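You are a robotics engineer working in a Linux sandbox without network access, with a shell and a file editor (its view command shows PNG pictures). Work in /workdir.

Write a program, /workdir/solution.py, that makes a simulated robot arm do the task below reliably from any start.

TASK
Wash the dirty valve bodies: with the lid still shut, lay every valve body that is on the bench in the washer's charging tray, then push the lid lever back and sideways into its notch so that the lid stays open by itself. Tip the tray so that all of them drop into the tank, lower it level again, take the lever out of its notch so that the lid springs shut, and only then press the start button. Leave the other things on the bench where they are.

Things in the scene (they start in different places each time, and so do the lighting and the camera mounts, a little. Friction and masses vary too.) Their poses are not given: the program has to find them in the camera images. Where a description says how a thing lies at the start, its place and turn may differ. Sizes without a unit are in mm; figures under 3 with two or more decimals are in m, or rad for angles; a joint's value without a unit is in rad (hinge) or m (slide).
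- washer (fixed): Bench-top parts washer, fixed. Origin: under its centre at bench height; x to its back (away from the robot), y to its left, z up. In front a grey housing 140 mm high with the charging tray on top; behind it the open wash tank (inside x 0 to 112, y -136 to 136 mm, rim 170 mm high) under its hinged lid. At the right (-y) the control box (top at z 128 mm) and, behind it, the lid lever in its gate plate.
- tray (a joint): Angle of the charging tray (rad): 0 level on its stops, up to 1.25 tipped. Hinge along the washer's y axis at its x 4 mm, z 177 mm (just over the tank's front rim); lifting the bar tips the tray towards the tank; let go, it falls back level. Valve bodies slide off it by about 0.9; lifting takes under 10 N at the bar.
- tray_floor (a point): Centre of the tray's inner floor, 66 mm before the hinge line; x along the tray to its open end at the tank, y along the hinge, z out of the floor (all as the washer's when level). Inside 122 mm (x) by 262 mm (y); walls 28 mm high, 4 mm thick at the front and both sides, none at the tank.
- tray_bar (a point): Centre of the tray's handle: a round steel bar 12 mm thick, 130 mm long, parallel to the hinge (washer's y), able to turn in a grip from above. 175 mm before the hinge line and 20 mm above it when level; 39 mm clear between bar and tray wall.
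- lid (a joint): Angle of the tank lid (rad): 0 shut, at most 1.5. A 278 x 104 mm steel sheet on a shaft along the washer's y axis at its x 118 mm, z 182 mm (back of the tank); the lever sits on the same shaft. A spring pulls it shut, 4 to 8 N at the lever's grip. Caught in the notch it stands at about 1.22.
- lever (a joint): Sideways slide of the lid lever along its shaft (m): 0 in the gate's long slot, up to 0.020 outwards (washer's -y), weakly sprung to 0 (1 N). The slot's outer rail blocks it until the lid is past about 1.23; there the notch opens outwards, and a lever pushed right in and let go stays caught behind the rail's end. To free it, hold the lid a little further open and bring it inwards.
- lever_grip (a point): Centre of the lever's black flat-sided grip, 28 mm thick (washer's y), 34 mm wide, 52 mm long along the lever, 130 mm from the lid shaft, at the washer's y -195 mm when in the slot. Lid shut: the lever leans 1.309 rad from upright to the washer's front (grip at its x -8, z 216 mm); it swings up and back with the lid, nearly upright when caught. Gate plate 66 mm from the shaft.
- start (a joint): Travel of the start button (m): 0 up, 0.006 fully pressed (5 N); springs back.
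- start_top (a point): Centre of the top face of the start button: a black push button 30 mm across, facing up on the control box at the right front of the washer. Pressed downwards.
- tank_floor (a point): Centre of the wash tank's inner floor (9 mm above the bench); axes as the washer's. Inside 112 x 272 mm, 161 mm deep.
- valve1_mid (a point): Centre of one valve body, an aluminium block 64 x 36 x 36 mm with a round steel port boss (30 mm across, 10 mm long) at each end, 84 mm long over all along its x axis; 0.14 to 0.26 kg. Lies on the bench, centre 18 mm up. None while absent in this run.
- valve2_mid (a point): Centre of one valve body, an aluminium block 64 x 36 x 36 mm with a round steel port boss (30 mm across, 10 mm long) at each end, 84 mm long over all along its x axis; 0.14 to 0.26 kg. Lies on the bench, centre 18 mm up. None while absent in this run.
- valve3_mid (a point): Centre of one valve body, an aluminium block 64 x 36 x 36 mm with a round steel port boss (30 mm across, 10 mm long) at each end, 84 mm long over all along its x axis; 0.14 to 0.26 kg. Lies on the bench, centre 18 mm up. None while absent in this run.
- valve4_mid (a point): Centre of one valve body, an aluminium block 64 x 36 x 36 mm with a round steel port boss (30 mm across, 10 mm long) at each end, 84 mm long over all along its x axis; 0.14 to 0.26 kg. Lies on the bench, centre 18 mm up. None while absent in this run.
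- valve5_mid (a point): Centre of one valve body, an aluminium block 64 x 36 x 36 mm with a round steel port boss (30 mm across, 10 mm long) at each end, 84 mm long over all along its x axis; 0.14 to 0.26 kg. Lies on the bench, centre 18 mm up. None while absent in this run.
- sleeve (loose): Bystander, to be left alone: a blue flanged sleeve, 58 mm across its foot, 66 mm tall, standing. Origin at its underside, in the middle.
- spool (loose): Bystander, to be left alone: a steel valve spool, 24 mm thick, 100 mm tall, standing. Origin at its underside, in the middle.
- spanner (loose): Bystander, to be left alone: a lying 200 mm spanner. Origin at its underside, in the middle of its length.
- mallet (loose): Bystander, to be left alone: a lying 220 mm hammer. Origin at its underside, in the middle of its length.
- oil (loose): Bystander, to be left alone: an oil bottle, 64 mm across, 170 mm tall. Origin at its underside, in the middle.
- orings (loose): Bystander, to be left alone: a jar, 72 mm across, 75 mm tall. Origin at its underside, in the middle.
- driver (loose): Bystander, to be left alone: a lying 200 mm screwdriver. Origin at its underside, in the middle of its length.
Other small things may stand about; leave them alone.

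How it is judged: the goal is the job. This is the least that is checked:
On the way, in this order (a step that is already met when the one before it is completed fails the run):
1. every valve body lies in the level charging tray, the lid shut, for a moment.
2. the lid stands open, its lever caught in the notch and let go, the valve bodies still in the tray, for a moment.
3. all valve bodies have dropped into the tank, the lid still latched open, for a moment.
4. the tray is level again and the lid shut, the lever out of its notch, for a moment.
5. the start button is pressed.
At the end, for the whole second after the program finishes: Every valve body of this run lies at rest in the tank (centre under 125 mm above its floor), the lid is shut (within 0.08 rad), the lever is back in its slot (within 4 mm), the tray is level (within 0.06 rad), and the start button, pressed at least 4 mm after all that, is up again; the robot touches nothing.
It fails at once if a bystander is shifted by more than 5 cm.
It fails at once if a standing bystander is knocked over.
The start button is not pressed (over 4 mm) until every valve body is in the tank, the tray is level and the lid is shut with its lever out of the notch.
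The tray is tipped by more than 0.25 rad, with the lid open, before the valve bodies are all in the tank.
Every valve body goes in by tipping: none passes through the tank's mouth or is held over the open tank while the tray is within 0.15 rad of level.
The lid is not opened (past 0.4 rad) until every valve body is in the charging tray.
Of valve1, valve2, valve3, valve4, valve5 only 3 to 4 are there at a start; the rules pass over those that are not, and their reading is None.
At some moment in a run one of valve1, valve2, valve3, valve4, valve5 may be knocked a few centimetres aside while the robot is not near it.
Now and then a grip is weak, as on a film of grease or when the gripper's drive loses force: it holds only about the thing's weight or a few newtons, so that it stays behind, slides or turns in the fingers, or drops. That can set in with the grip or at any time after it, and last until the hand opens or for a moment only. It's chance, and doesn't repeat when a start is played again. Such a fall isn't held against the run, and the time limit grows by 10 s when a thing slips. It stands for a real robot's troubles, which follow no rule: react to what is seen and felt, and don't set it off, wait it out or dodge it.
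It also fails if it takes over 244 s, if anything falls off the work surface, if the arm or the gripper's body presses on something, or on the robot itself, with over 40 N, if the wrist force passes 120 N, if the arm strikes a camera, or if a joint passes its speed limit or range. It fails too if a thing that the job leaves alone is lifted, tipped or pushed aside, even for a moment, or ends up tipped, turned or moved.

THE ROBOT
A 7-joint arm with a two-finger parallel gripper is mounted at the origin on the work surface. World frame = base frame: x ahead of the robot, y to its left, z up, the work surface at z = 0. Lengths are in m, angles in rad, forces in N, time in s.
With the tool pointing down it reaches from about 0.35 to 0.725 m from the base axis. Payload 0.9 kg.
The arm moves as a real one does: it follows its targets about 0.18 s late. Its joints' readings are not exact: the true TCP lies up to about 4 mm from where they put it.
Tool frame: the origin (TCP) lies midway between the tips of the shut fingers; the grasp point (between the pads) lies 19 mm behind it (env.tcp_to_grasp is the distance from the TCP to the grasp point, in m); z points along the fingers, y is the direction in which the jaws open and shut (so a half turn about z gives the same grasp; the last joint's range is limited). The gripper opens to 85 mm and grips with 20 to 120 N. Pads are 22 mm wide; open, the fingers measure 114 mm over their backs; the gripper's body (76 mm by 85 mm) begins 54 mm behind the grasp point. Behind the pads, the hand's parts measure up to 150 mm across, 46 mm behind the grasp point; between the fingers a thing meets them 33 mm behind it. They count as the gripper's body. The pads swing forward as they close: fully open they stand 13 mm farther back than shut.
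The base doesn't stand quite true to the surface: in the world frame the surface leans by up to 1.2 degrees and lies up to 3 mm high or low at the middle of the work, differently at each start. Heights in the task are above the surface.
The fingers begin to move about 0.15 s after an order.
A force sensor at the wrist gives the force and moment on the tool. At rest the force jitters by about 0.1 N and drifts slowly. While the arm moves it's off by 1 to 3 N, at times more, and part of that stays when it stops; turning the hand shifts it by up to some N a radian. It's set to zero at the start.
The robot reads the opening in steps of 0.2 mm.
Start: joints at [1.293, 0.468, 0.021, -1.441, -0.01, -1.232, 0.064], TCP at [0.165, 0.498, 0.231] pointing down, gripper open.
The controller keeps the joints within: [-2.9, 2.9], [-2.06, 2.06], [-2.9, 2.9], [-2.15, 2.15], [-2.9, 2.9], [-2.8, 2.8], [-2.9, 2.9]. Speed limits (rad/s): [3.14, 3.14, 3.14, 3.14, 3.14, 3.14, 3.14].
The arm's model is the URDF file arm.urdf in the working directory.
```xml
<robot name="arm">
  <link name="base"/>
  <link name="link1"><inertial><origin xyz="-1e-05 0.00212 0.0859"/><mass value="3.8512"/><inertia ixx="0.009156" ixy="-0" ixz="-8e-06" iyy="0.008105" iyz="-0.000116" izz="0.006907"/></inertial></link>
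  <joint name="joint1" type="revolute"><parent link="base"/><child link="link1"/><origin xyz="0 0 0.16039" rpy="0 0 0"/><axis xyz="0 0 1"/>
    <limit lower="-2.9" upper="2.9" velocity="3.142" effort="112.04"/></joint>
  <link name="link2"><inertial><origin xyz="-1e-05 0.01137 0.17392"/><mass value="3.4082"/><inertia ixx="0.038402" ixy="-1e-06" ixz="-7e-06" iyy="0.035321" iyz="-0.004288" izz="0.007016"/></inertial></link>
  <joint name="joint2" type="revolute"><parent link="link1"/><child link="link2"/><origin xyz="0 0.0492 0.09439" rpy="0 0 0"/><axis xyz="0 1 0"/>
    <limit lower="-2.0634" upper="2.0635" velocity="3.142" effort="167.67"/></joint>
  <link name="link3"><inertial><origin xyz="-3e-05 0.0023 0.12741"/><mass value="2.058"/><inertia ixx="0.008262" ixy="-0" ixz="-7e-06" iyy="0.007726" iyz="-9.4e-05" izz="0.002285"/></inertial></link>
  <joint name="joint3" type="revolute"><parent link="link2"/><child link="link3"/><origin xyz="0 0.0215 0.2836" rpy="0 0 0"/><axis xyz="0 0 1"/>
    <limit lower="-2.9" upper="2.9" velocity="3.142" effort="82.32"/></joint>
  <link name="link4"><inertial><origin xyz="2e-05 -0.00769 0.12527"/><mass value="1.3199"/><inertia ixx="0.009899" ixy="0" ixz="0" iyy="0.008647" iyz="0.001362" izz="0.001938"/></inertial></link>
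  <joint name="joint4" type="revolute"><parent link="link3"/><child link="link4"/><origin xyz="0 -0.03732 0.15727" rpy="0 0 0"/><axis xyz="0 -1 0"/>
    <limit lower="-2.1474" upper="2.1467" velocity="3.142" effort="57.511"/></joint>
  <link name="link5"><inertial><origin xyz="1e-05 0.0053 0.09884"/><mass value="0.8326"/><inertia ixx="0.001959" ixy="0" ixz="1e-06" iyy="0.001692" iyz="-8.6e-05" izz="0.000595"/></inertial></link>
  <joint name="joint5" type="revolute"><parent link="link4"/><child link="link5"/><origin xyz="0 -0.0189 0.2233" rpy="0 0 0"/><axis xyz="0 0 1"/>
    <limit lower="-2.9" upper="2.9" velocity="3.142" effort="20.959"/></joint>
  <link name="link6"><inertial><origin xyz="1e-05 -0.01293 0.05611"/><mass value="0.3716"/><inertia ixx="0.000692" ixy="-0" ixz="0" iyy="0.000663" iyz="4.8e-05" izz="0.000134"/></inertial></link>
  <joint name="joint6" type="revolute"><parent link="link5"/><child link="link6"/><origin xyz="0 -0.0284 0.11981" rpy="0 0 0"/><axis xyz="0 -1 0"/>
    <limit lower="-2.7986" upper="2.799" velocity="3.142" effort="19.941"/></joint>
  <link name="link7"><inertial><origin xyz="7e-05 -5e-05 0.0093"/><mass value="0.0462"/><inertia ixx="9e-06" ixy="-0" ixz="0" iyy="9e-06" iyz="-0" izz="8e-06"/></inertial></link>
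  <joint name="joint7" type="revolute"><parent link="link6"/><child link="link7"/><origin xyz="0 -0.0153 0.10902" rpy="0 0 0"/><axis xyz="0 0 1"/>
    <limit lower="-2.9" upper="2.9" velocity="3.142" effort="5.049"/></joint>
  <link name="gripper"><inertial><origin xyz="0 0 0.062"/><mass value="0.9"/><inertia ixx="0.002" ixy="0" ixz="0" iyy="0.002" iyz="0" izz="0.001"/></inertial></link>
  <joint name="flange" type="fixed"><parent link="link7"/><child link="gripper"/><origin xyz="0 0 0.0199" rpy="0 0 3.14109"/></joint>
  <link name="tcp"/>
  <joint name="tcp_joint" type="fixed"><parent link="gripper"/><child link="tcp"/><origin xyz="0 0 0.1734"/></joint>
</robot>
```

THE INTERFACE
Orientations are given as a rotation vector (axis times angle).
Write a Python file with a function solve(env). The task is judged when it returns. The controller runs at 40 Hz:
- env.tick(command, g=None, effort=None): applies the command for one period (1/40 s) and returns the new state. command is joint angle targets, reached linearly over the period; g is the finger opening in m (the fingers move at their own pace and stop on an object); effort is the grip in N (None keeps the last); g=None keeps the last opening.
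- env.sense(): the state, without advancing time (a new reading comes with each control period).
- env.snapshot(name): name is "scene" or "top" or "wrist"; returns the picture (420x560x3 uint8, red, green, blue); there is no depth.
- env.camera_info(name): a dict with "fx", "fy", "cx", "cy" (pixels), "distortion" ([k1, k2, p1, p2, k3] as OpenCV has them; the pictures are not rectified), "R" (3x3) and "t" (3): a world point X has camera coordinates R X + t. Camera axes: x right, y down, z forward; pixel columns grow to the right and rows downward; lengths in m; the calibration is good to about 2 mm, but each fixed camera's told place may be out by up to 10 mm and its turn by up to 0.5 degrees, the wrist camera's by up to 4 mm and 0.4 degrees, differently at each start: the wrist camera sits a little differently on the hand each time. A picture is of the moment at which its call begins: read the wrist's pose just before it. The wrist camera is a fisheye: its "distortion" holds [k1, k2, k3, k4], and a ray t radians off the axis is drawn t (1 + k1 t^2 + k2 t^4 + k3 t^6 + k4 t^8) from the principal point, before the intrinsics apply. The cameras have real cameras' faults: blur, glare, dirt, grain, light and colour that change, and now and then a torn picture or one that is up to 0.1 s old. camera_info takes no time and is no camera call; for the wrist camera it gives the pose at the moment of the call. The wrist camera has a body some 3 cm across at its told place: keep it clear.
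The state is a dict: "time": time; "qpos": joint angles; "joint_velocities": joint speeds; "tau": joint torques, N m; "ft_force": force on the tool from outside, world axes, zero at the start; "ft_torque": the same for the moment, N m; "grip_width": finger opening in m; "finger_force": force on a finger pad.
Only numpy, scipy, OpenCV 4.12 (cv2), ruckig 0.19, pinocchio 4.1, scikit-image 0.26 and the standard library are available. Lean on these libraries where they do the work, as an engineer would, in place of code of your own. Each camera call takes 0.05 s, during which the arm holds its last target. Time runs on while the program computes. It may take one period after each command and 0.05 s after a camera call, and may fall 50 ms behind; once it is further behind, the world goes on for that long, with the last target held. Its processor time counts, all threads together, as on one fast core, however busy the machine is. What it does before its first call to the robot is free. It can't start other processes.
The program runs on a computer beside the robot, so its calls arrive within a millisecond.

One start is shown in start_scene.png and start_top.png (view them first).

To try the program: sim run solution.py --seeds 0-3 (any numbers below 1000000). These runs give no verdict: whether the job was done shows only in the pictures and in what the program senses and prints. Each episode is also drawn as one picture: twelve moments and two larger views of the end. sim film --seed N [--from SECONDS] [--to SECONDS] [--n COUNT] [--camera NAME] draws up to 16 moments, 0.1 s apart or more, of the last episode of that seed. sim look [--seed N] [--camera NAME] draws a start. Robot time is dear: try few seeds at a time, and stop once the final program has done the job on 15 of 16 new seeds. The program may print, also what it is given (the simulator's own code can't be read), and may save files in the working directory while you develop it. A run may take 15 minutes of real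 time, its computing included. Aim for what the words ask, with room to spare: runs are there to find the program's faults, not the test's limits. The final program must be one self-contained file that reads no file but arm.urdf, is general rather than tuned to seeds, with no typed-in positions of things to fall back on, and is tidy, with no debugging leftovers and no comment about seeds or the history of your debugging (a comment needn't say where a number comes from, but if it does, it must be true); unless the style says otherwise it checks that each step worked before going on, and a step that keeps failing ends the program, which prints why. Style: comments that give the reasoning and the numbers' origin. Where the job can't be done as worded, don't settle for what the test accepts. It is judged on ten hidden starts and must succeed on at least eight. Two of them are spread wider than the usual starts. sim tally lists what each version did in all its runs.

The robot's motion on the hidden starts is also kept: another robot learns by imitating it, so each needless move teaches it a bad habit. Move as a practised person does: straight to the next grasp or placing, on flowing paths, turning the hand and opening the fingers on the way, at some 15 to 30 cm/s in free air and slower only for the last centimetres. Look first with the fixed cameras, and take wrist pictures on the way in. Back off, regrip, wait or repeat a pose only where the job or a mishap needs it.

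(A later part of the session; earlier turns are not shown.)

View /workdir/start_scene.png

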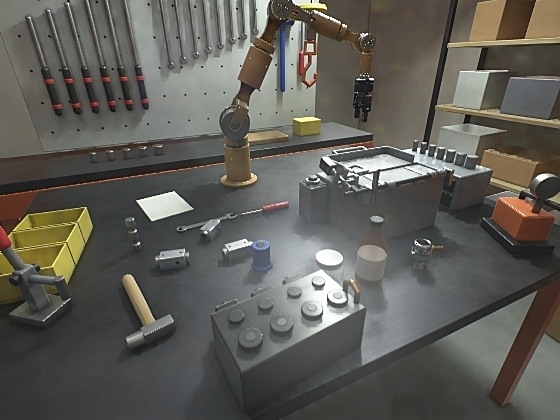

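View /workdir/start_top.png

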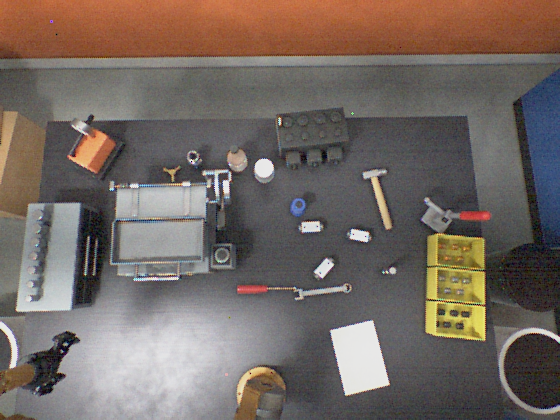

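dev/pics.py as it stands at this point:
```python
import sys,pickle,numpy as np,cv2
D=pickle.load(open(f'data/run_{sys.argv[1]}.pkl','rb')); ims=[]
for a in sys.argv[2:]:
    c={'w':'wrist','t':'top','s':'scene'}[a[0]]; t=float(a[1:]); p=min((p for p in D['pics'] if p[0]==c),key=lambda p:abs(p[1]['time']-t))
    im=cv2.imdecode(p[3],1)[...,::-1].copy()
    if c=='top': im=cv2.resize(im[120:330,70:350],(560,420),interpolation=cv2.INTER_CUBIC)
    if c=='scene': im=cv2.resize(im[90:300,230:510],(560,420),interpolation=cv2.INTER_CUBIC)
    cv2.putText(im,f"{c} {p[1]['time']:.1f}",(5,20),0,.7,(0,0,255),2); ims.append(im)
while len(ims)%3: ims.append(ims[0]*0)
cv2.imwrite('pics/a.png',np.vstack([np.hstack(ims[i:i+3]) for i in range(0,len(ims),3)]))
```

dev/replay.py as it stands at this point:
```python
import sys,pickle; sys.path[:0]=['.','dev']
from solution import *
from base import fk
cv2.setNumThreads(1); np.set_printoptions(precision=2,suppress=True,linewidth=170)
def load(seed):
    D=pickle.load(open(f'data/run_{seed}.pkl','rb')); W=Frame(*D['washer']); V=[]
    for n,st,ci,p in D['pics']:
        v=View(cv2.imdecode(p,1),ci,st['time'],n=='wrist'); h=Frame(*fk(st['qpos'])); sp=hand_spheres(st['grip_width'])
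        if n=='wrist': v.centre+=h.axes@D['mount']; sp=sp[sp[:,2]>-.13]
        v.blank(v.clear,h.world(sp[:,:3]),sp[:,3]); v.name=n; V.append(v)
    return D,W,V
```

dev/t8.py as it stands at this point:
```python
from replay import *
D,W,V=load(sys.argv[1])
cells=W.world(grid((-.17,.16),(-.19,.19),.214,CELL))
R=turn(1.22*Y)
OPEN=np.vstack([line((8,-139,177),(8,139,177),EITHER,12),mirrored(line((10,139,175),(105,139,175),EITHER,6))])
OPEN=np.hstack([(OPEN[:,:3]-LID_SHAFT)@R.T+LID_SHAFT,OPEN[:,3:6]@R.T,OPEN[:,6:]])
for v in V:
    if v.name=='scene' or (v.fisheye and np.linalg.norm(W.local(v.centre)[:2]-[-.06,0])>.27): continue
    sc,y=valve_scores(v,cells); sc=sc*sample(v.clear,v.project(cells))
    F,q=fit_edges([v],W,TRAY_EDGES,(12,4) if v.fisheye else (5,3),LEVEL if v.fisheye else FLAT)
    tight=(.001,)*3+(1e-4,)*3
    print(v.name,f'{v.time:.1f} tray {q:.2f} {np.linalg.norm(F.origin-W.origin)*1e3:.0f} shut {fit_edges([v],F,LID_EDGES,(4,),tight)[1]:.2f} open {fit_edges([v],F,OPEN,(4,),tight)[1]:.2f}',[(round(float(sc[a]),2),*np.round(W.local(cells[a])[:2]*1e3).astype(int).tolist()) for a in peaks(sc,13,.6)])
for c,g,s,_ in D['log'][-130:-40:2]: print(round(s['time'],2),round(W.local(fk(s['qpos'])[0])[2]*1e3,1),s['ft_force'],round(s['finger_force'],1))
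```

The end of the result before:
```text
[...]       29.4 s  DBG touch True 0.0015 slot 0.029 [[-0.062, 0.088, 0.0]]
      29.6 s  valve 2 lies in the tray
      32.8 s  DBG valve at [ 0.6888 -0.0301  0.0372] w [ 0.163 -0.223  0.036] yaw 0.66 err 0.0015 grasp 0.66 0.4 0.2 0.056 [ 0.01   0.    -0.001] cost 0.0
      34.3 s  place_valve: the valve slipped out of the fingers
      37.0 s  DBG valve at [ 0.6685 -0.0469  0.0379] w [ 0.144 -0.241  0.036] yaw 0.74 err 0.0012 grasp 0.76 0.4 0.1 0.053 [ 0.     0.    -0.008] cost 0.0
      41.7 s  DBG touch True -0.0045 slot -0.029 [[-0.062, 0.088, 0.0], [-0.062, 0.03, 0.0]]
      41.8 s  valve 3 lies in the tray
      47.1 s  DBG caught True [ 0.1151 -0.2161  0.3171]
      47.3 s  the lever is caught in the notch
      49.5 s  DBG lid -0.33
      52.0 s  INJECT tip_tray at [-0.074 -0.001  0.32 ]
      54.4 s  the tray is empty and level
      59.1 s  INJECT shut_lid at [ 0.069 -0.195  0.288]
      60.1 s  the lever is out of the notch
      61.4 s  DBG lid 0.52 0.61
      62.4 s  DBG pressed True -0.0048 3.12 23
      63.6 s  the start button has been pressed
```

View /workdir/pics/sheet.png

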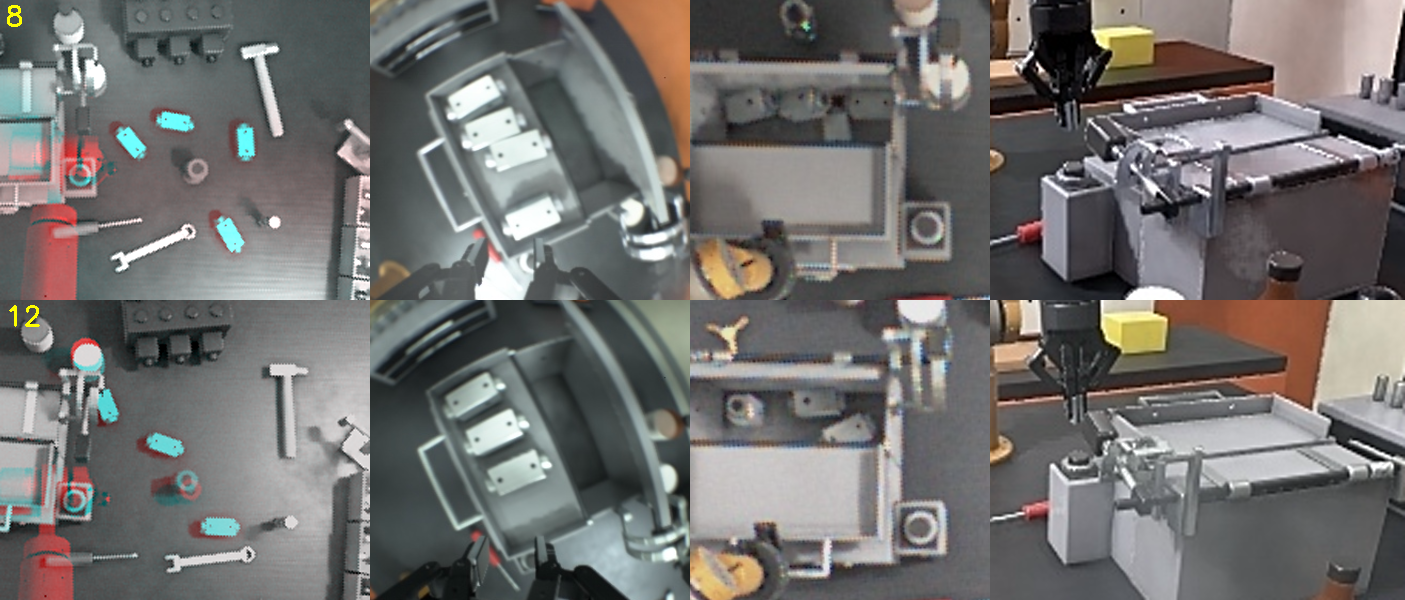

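```bash
cd /workdir; sim film --seed 12 --from 32.3 --to 38.6 --n 16 --camera scene; python dev/pics.py 12 t28.2 w31.7 w32.2 w32.6 w35.3 t35.5 w36.6 w36.9 t40.2; cp pics/a.png pics/b.png; python dev/pics.py 8 w42.6 t42.7 w45; python - <<'E'
import sys; sys.path.insert(0,'dev')
from replay import *
D,W,V=load(12); print(D['cyl']*1e3)
D,W,V=load(8); print([(v.name,round(v.time,1),np.round(lid_evidence(v,W),2)) for v in V if 41<v.time<44])
E
```

View /workdir/pics/b.png

View /workdir/pics/a.png

```text
picture: /workdir/pics/part_0_12.png
[[ 457.   -216.     23.     72.46]
 [ 457.   -216.     30.     17.46]
 [ 388.   -417.     14.    110.58]
 [ 607.   -567.     14.    111.33]
 [ 763.     15.     37.     95.55]
 [ 763.     15.     20.    172.55]
 [ 808.    126.     37.     93.78]
 [ 808.    126.     20.    170.78]]
[('wrist', 43.0, array([0., 0.])), ('top', 43.0, array([0.17, 0.5 ])), ('wrist', 43.1, array([0., 0.])), ('top', 43.2, array([0.21, 0.51])), ('wrist', 43.3, array([0., 0.])), ('wrist', 43.5, array([0., 0.])), ('wrist', 43.7, array([0., 0.])), ('wrist', 43.9, array([0., 0.]))]
```

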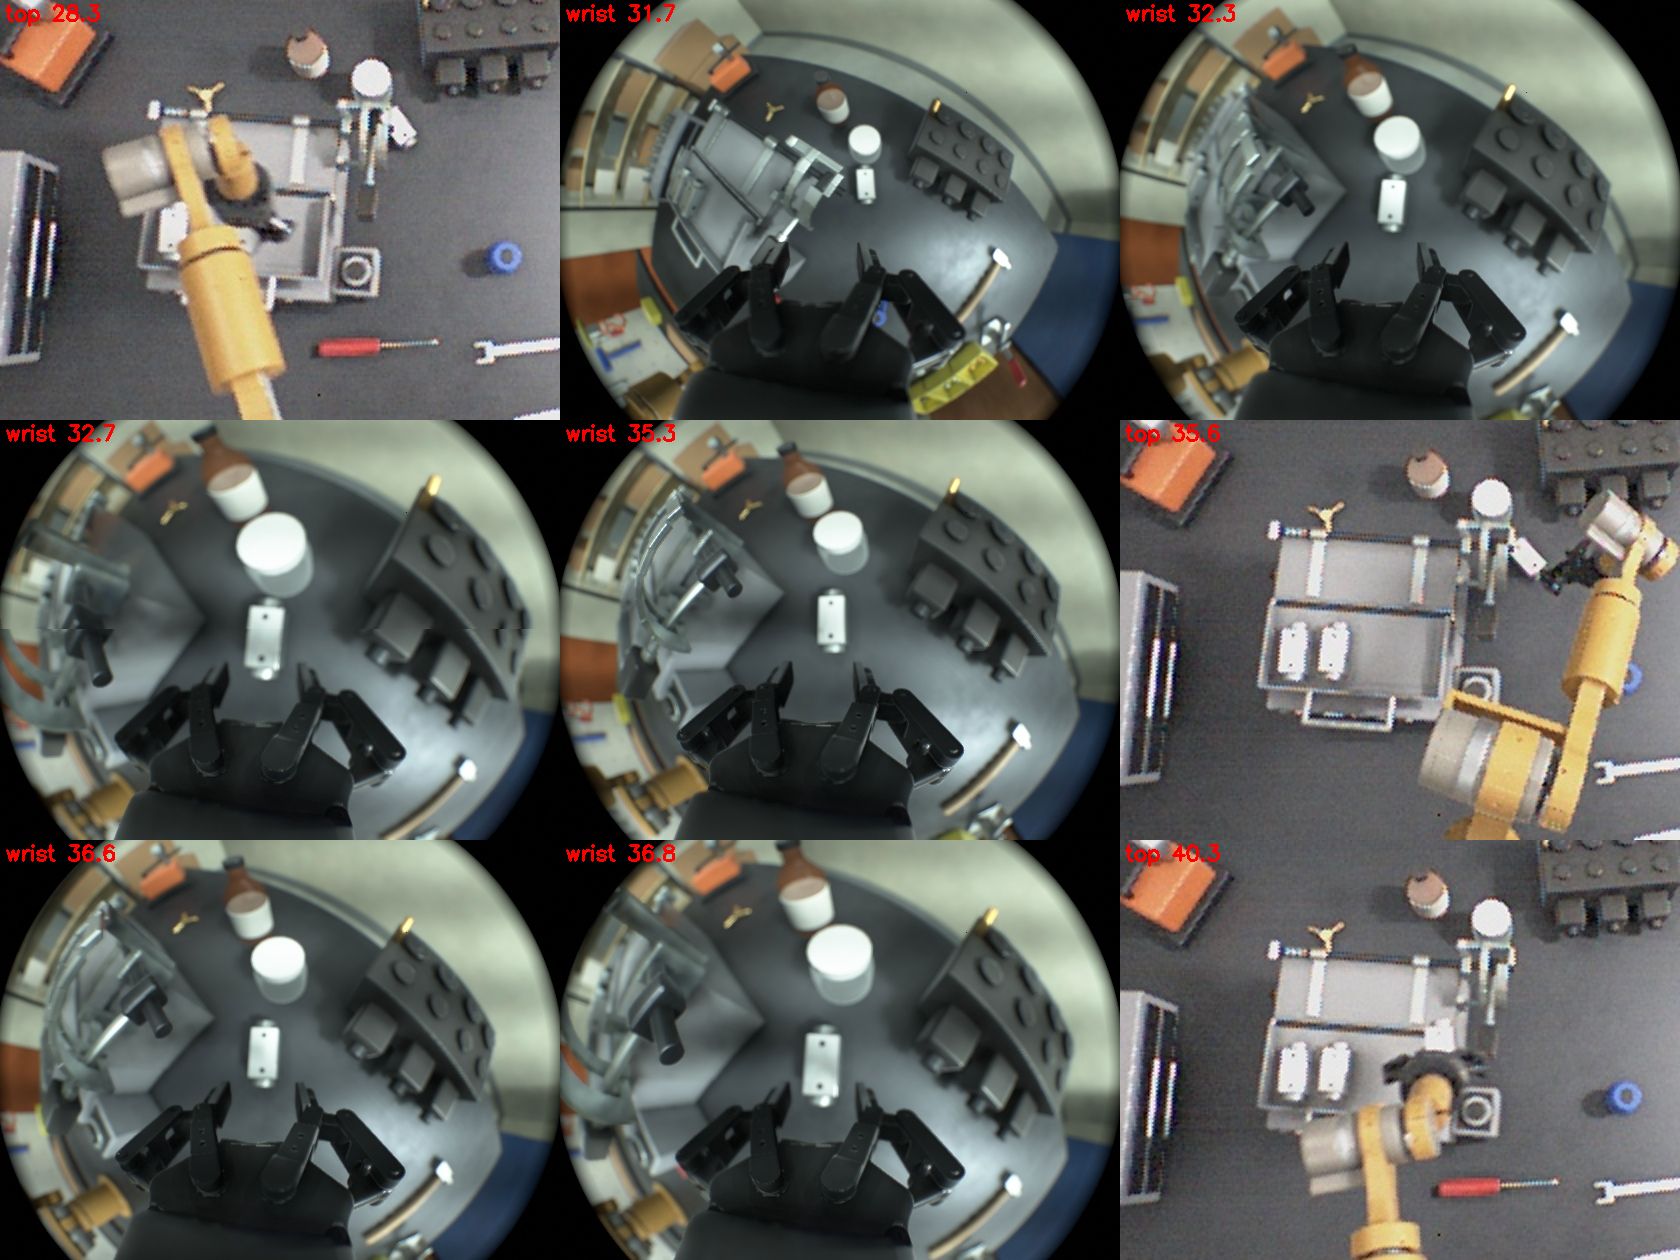

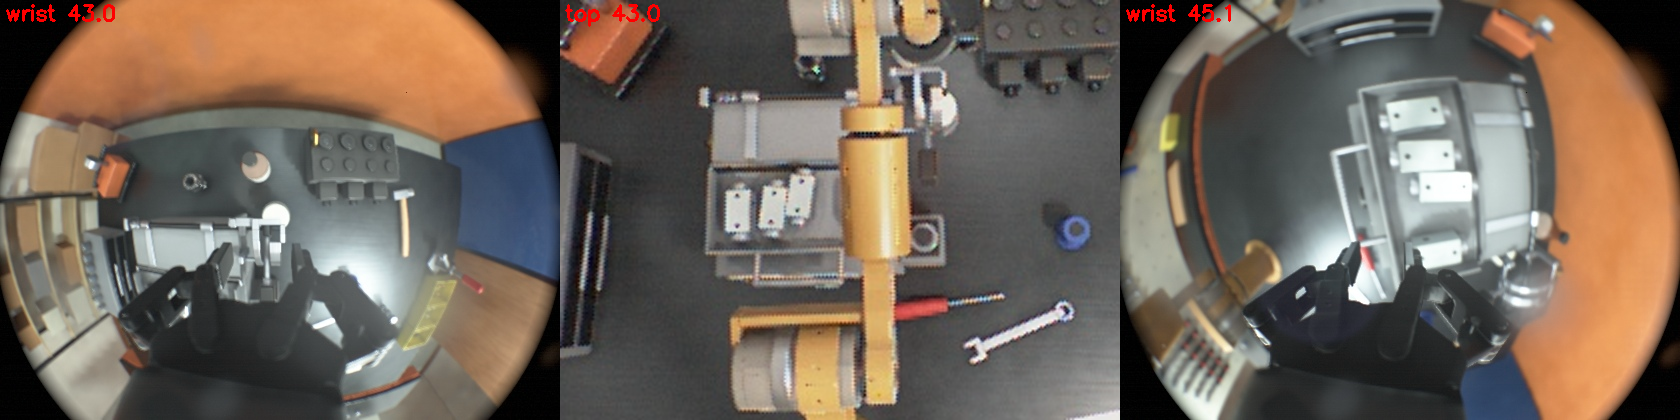

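```bash
cd /workdir; python - <<'E'
import sys; sys.path.insert(0,'dev')
from replay import *
D,W,V=load(12); print([(round(s['time'],2),round(s['grip_width']*1e3,1),round(s['finger_force']),round(fk(s['qpos'])[0][2]*1e3)) for _,_,s,_ in D['log'] if 33.3<s['time']<34.4][::2])
T=[v for v in V if v.name=='top' and v.time<30][2:]
ims=[cv2.putText(cv2.resize(v.colour[140:260,220:340,::-1],None,fx=2.6,fy=2.6,interpolation=cv2.INTER_CUBIC),f'{v.time:.1f}',(5,20),0,.7,(0,0,255),2) for v in T]
cv2.imwrite('pics/a.png',np.hstack(ims))
E
```

View /workdir/pics/a.png

```text
[(33.31, 56.4, 0, 18), (33.36, 56.4, 0, 16), (33.41, 56.4, 0, 16), (33.46, 54.0, 0, 15), (33.51, 46.9, 0, 15), (33.56, 39.6, 22, 15), (33.61, 37.8, 57, 16), (33.76, 35.1, 63, 15), (33.81, 35.3, 45, 15), (33.86, 35.5, 32, 14), (33.91, 35.5, 30, 15), (33.96, 35.5, 30, 15), (34.01, 35.5, 30, 15), (34.06, 35.5, 29, 16), (34.11, 35.5, 28, 19), (34.16, 35.5, 26, 24), (34.21, 35.5, 22, 32), (34.26, 35.5, 17, 40), (34.31, 33.6, 14, 50), (34.36, 25.5, 0, 61)]
```

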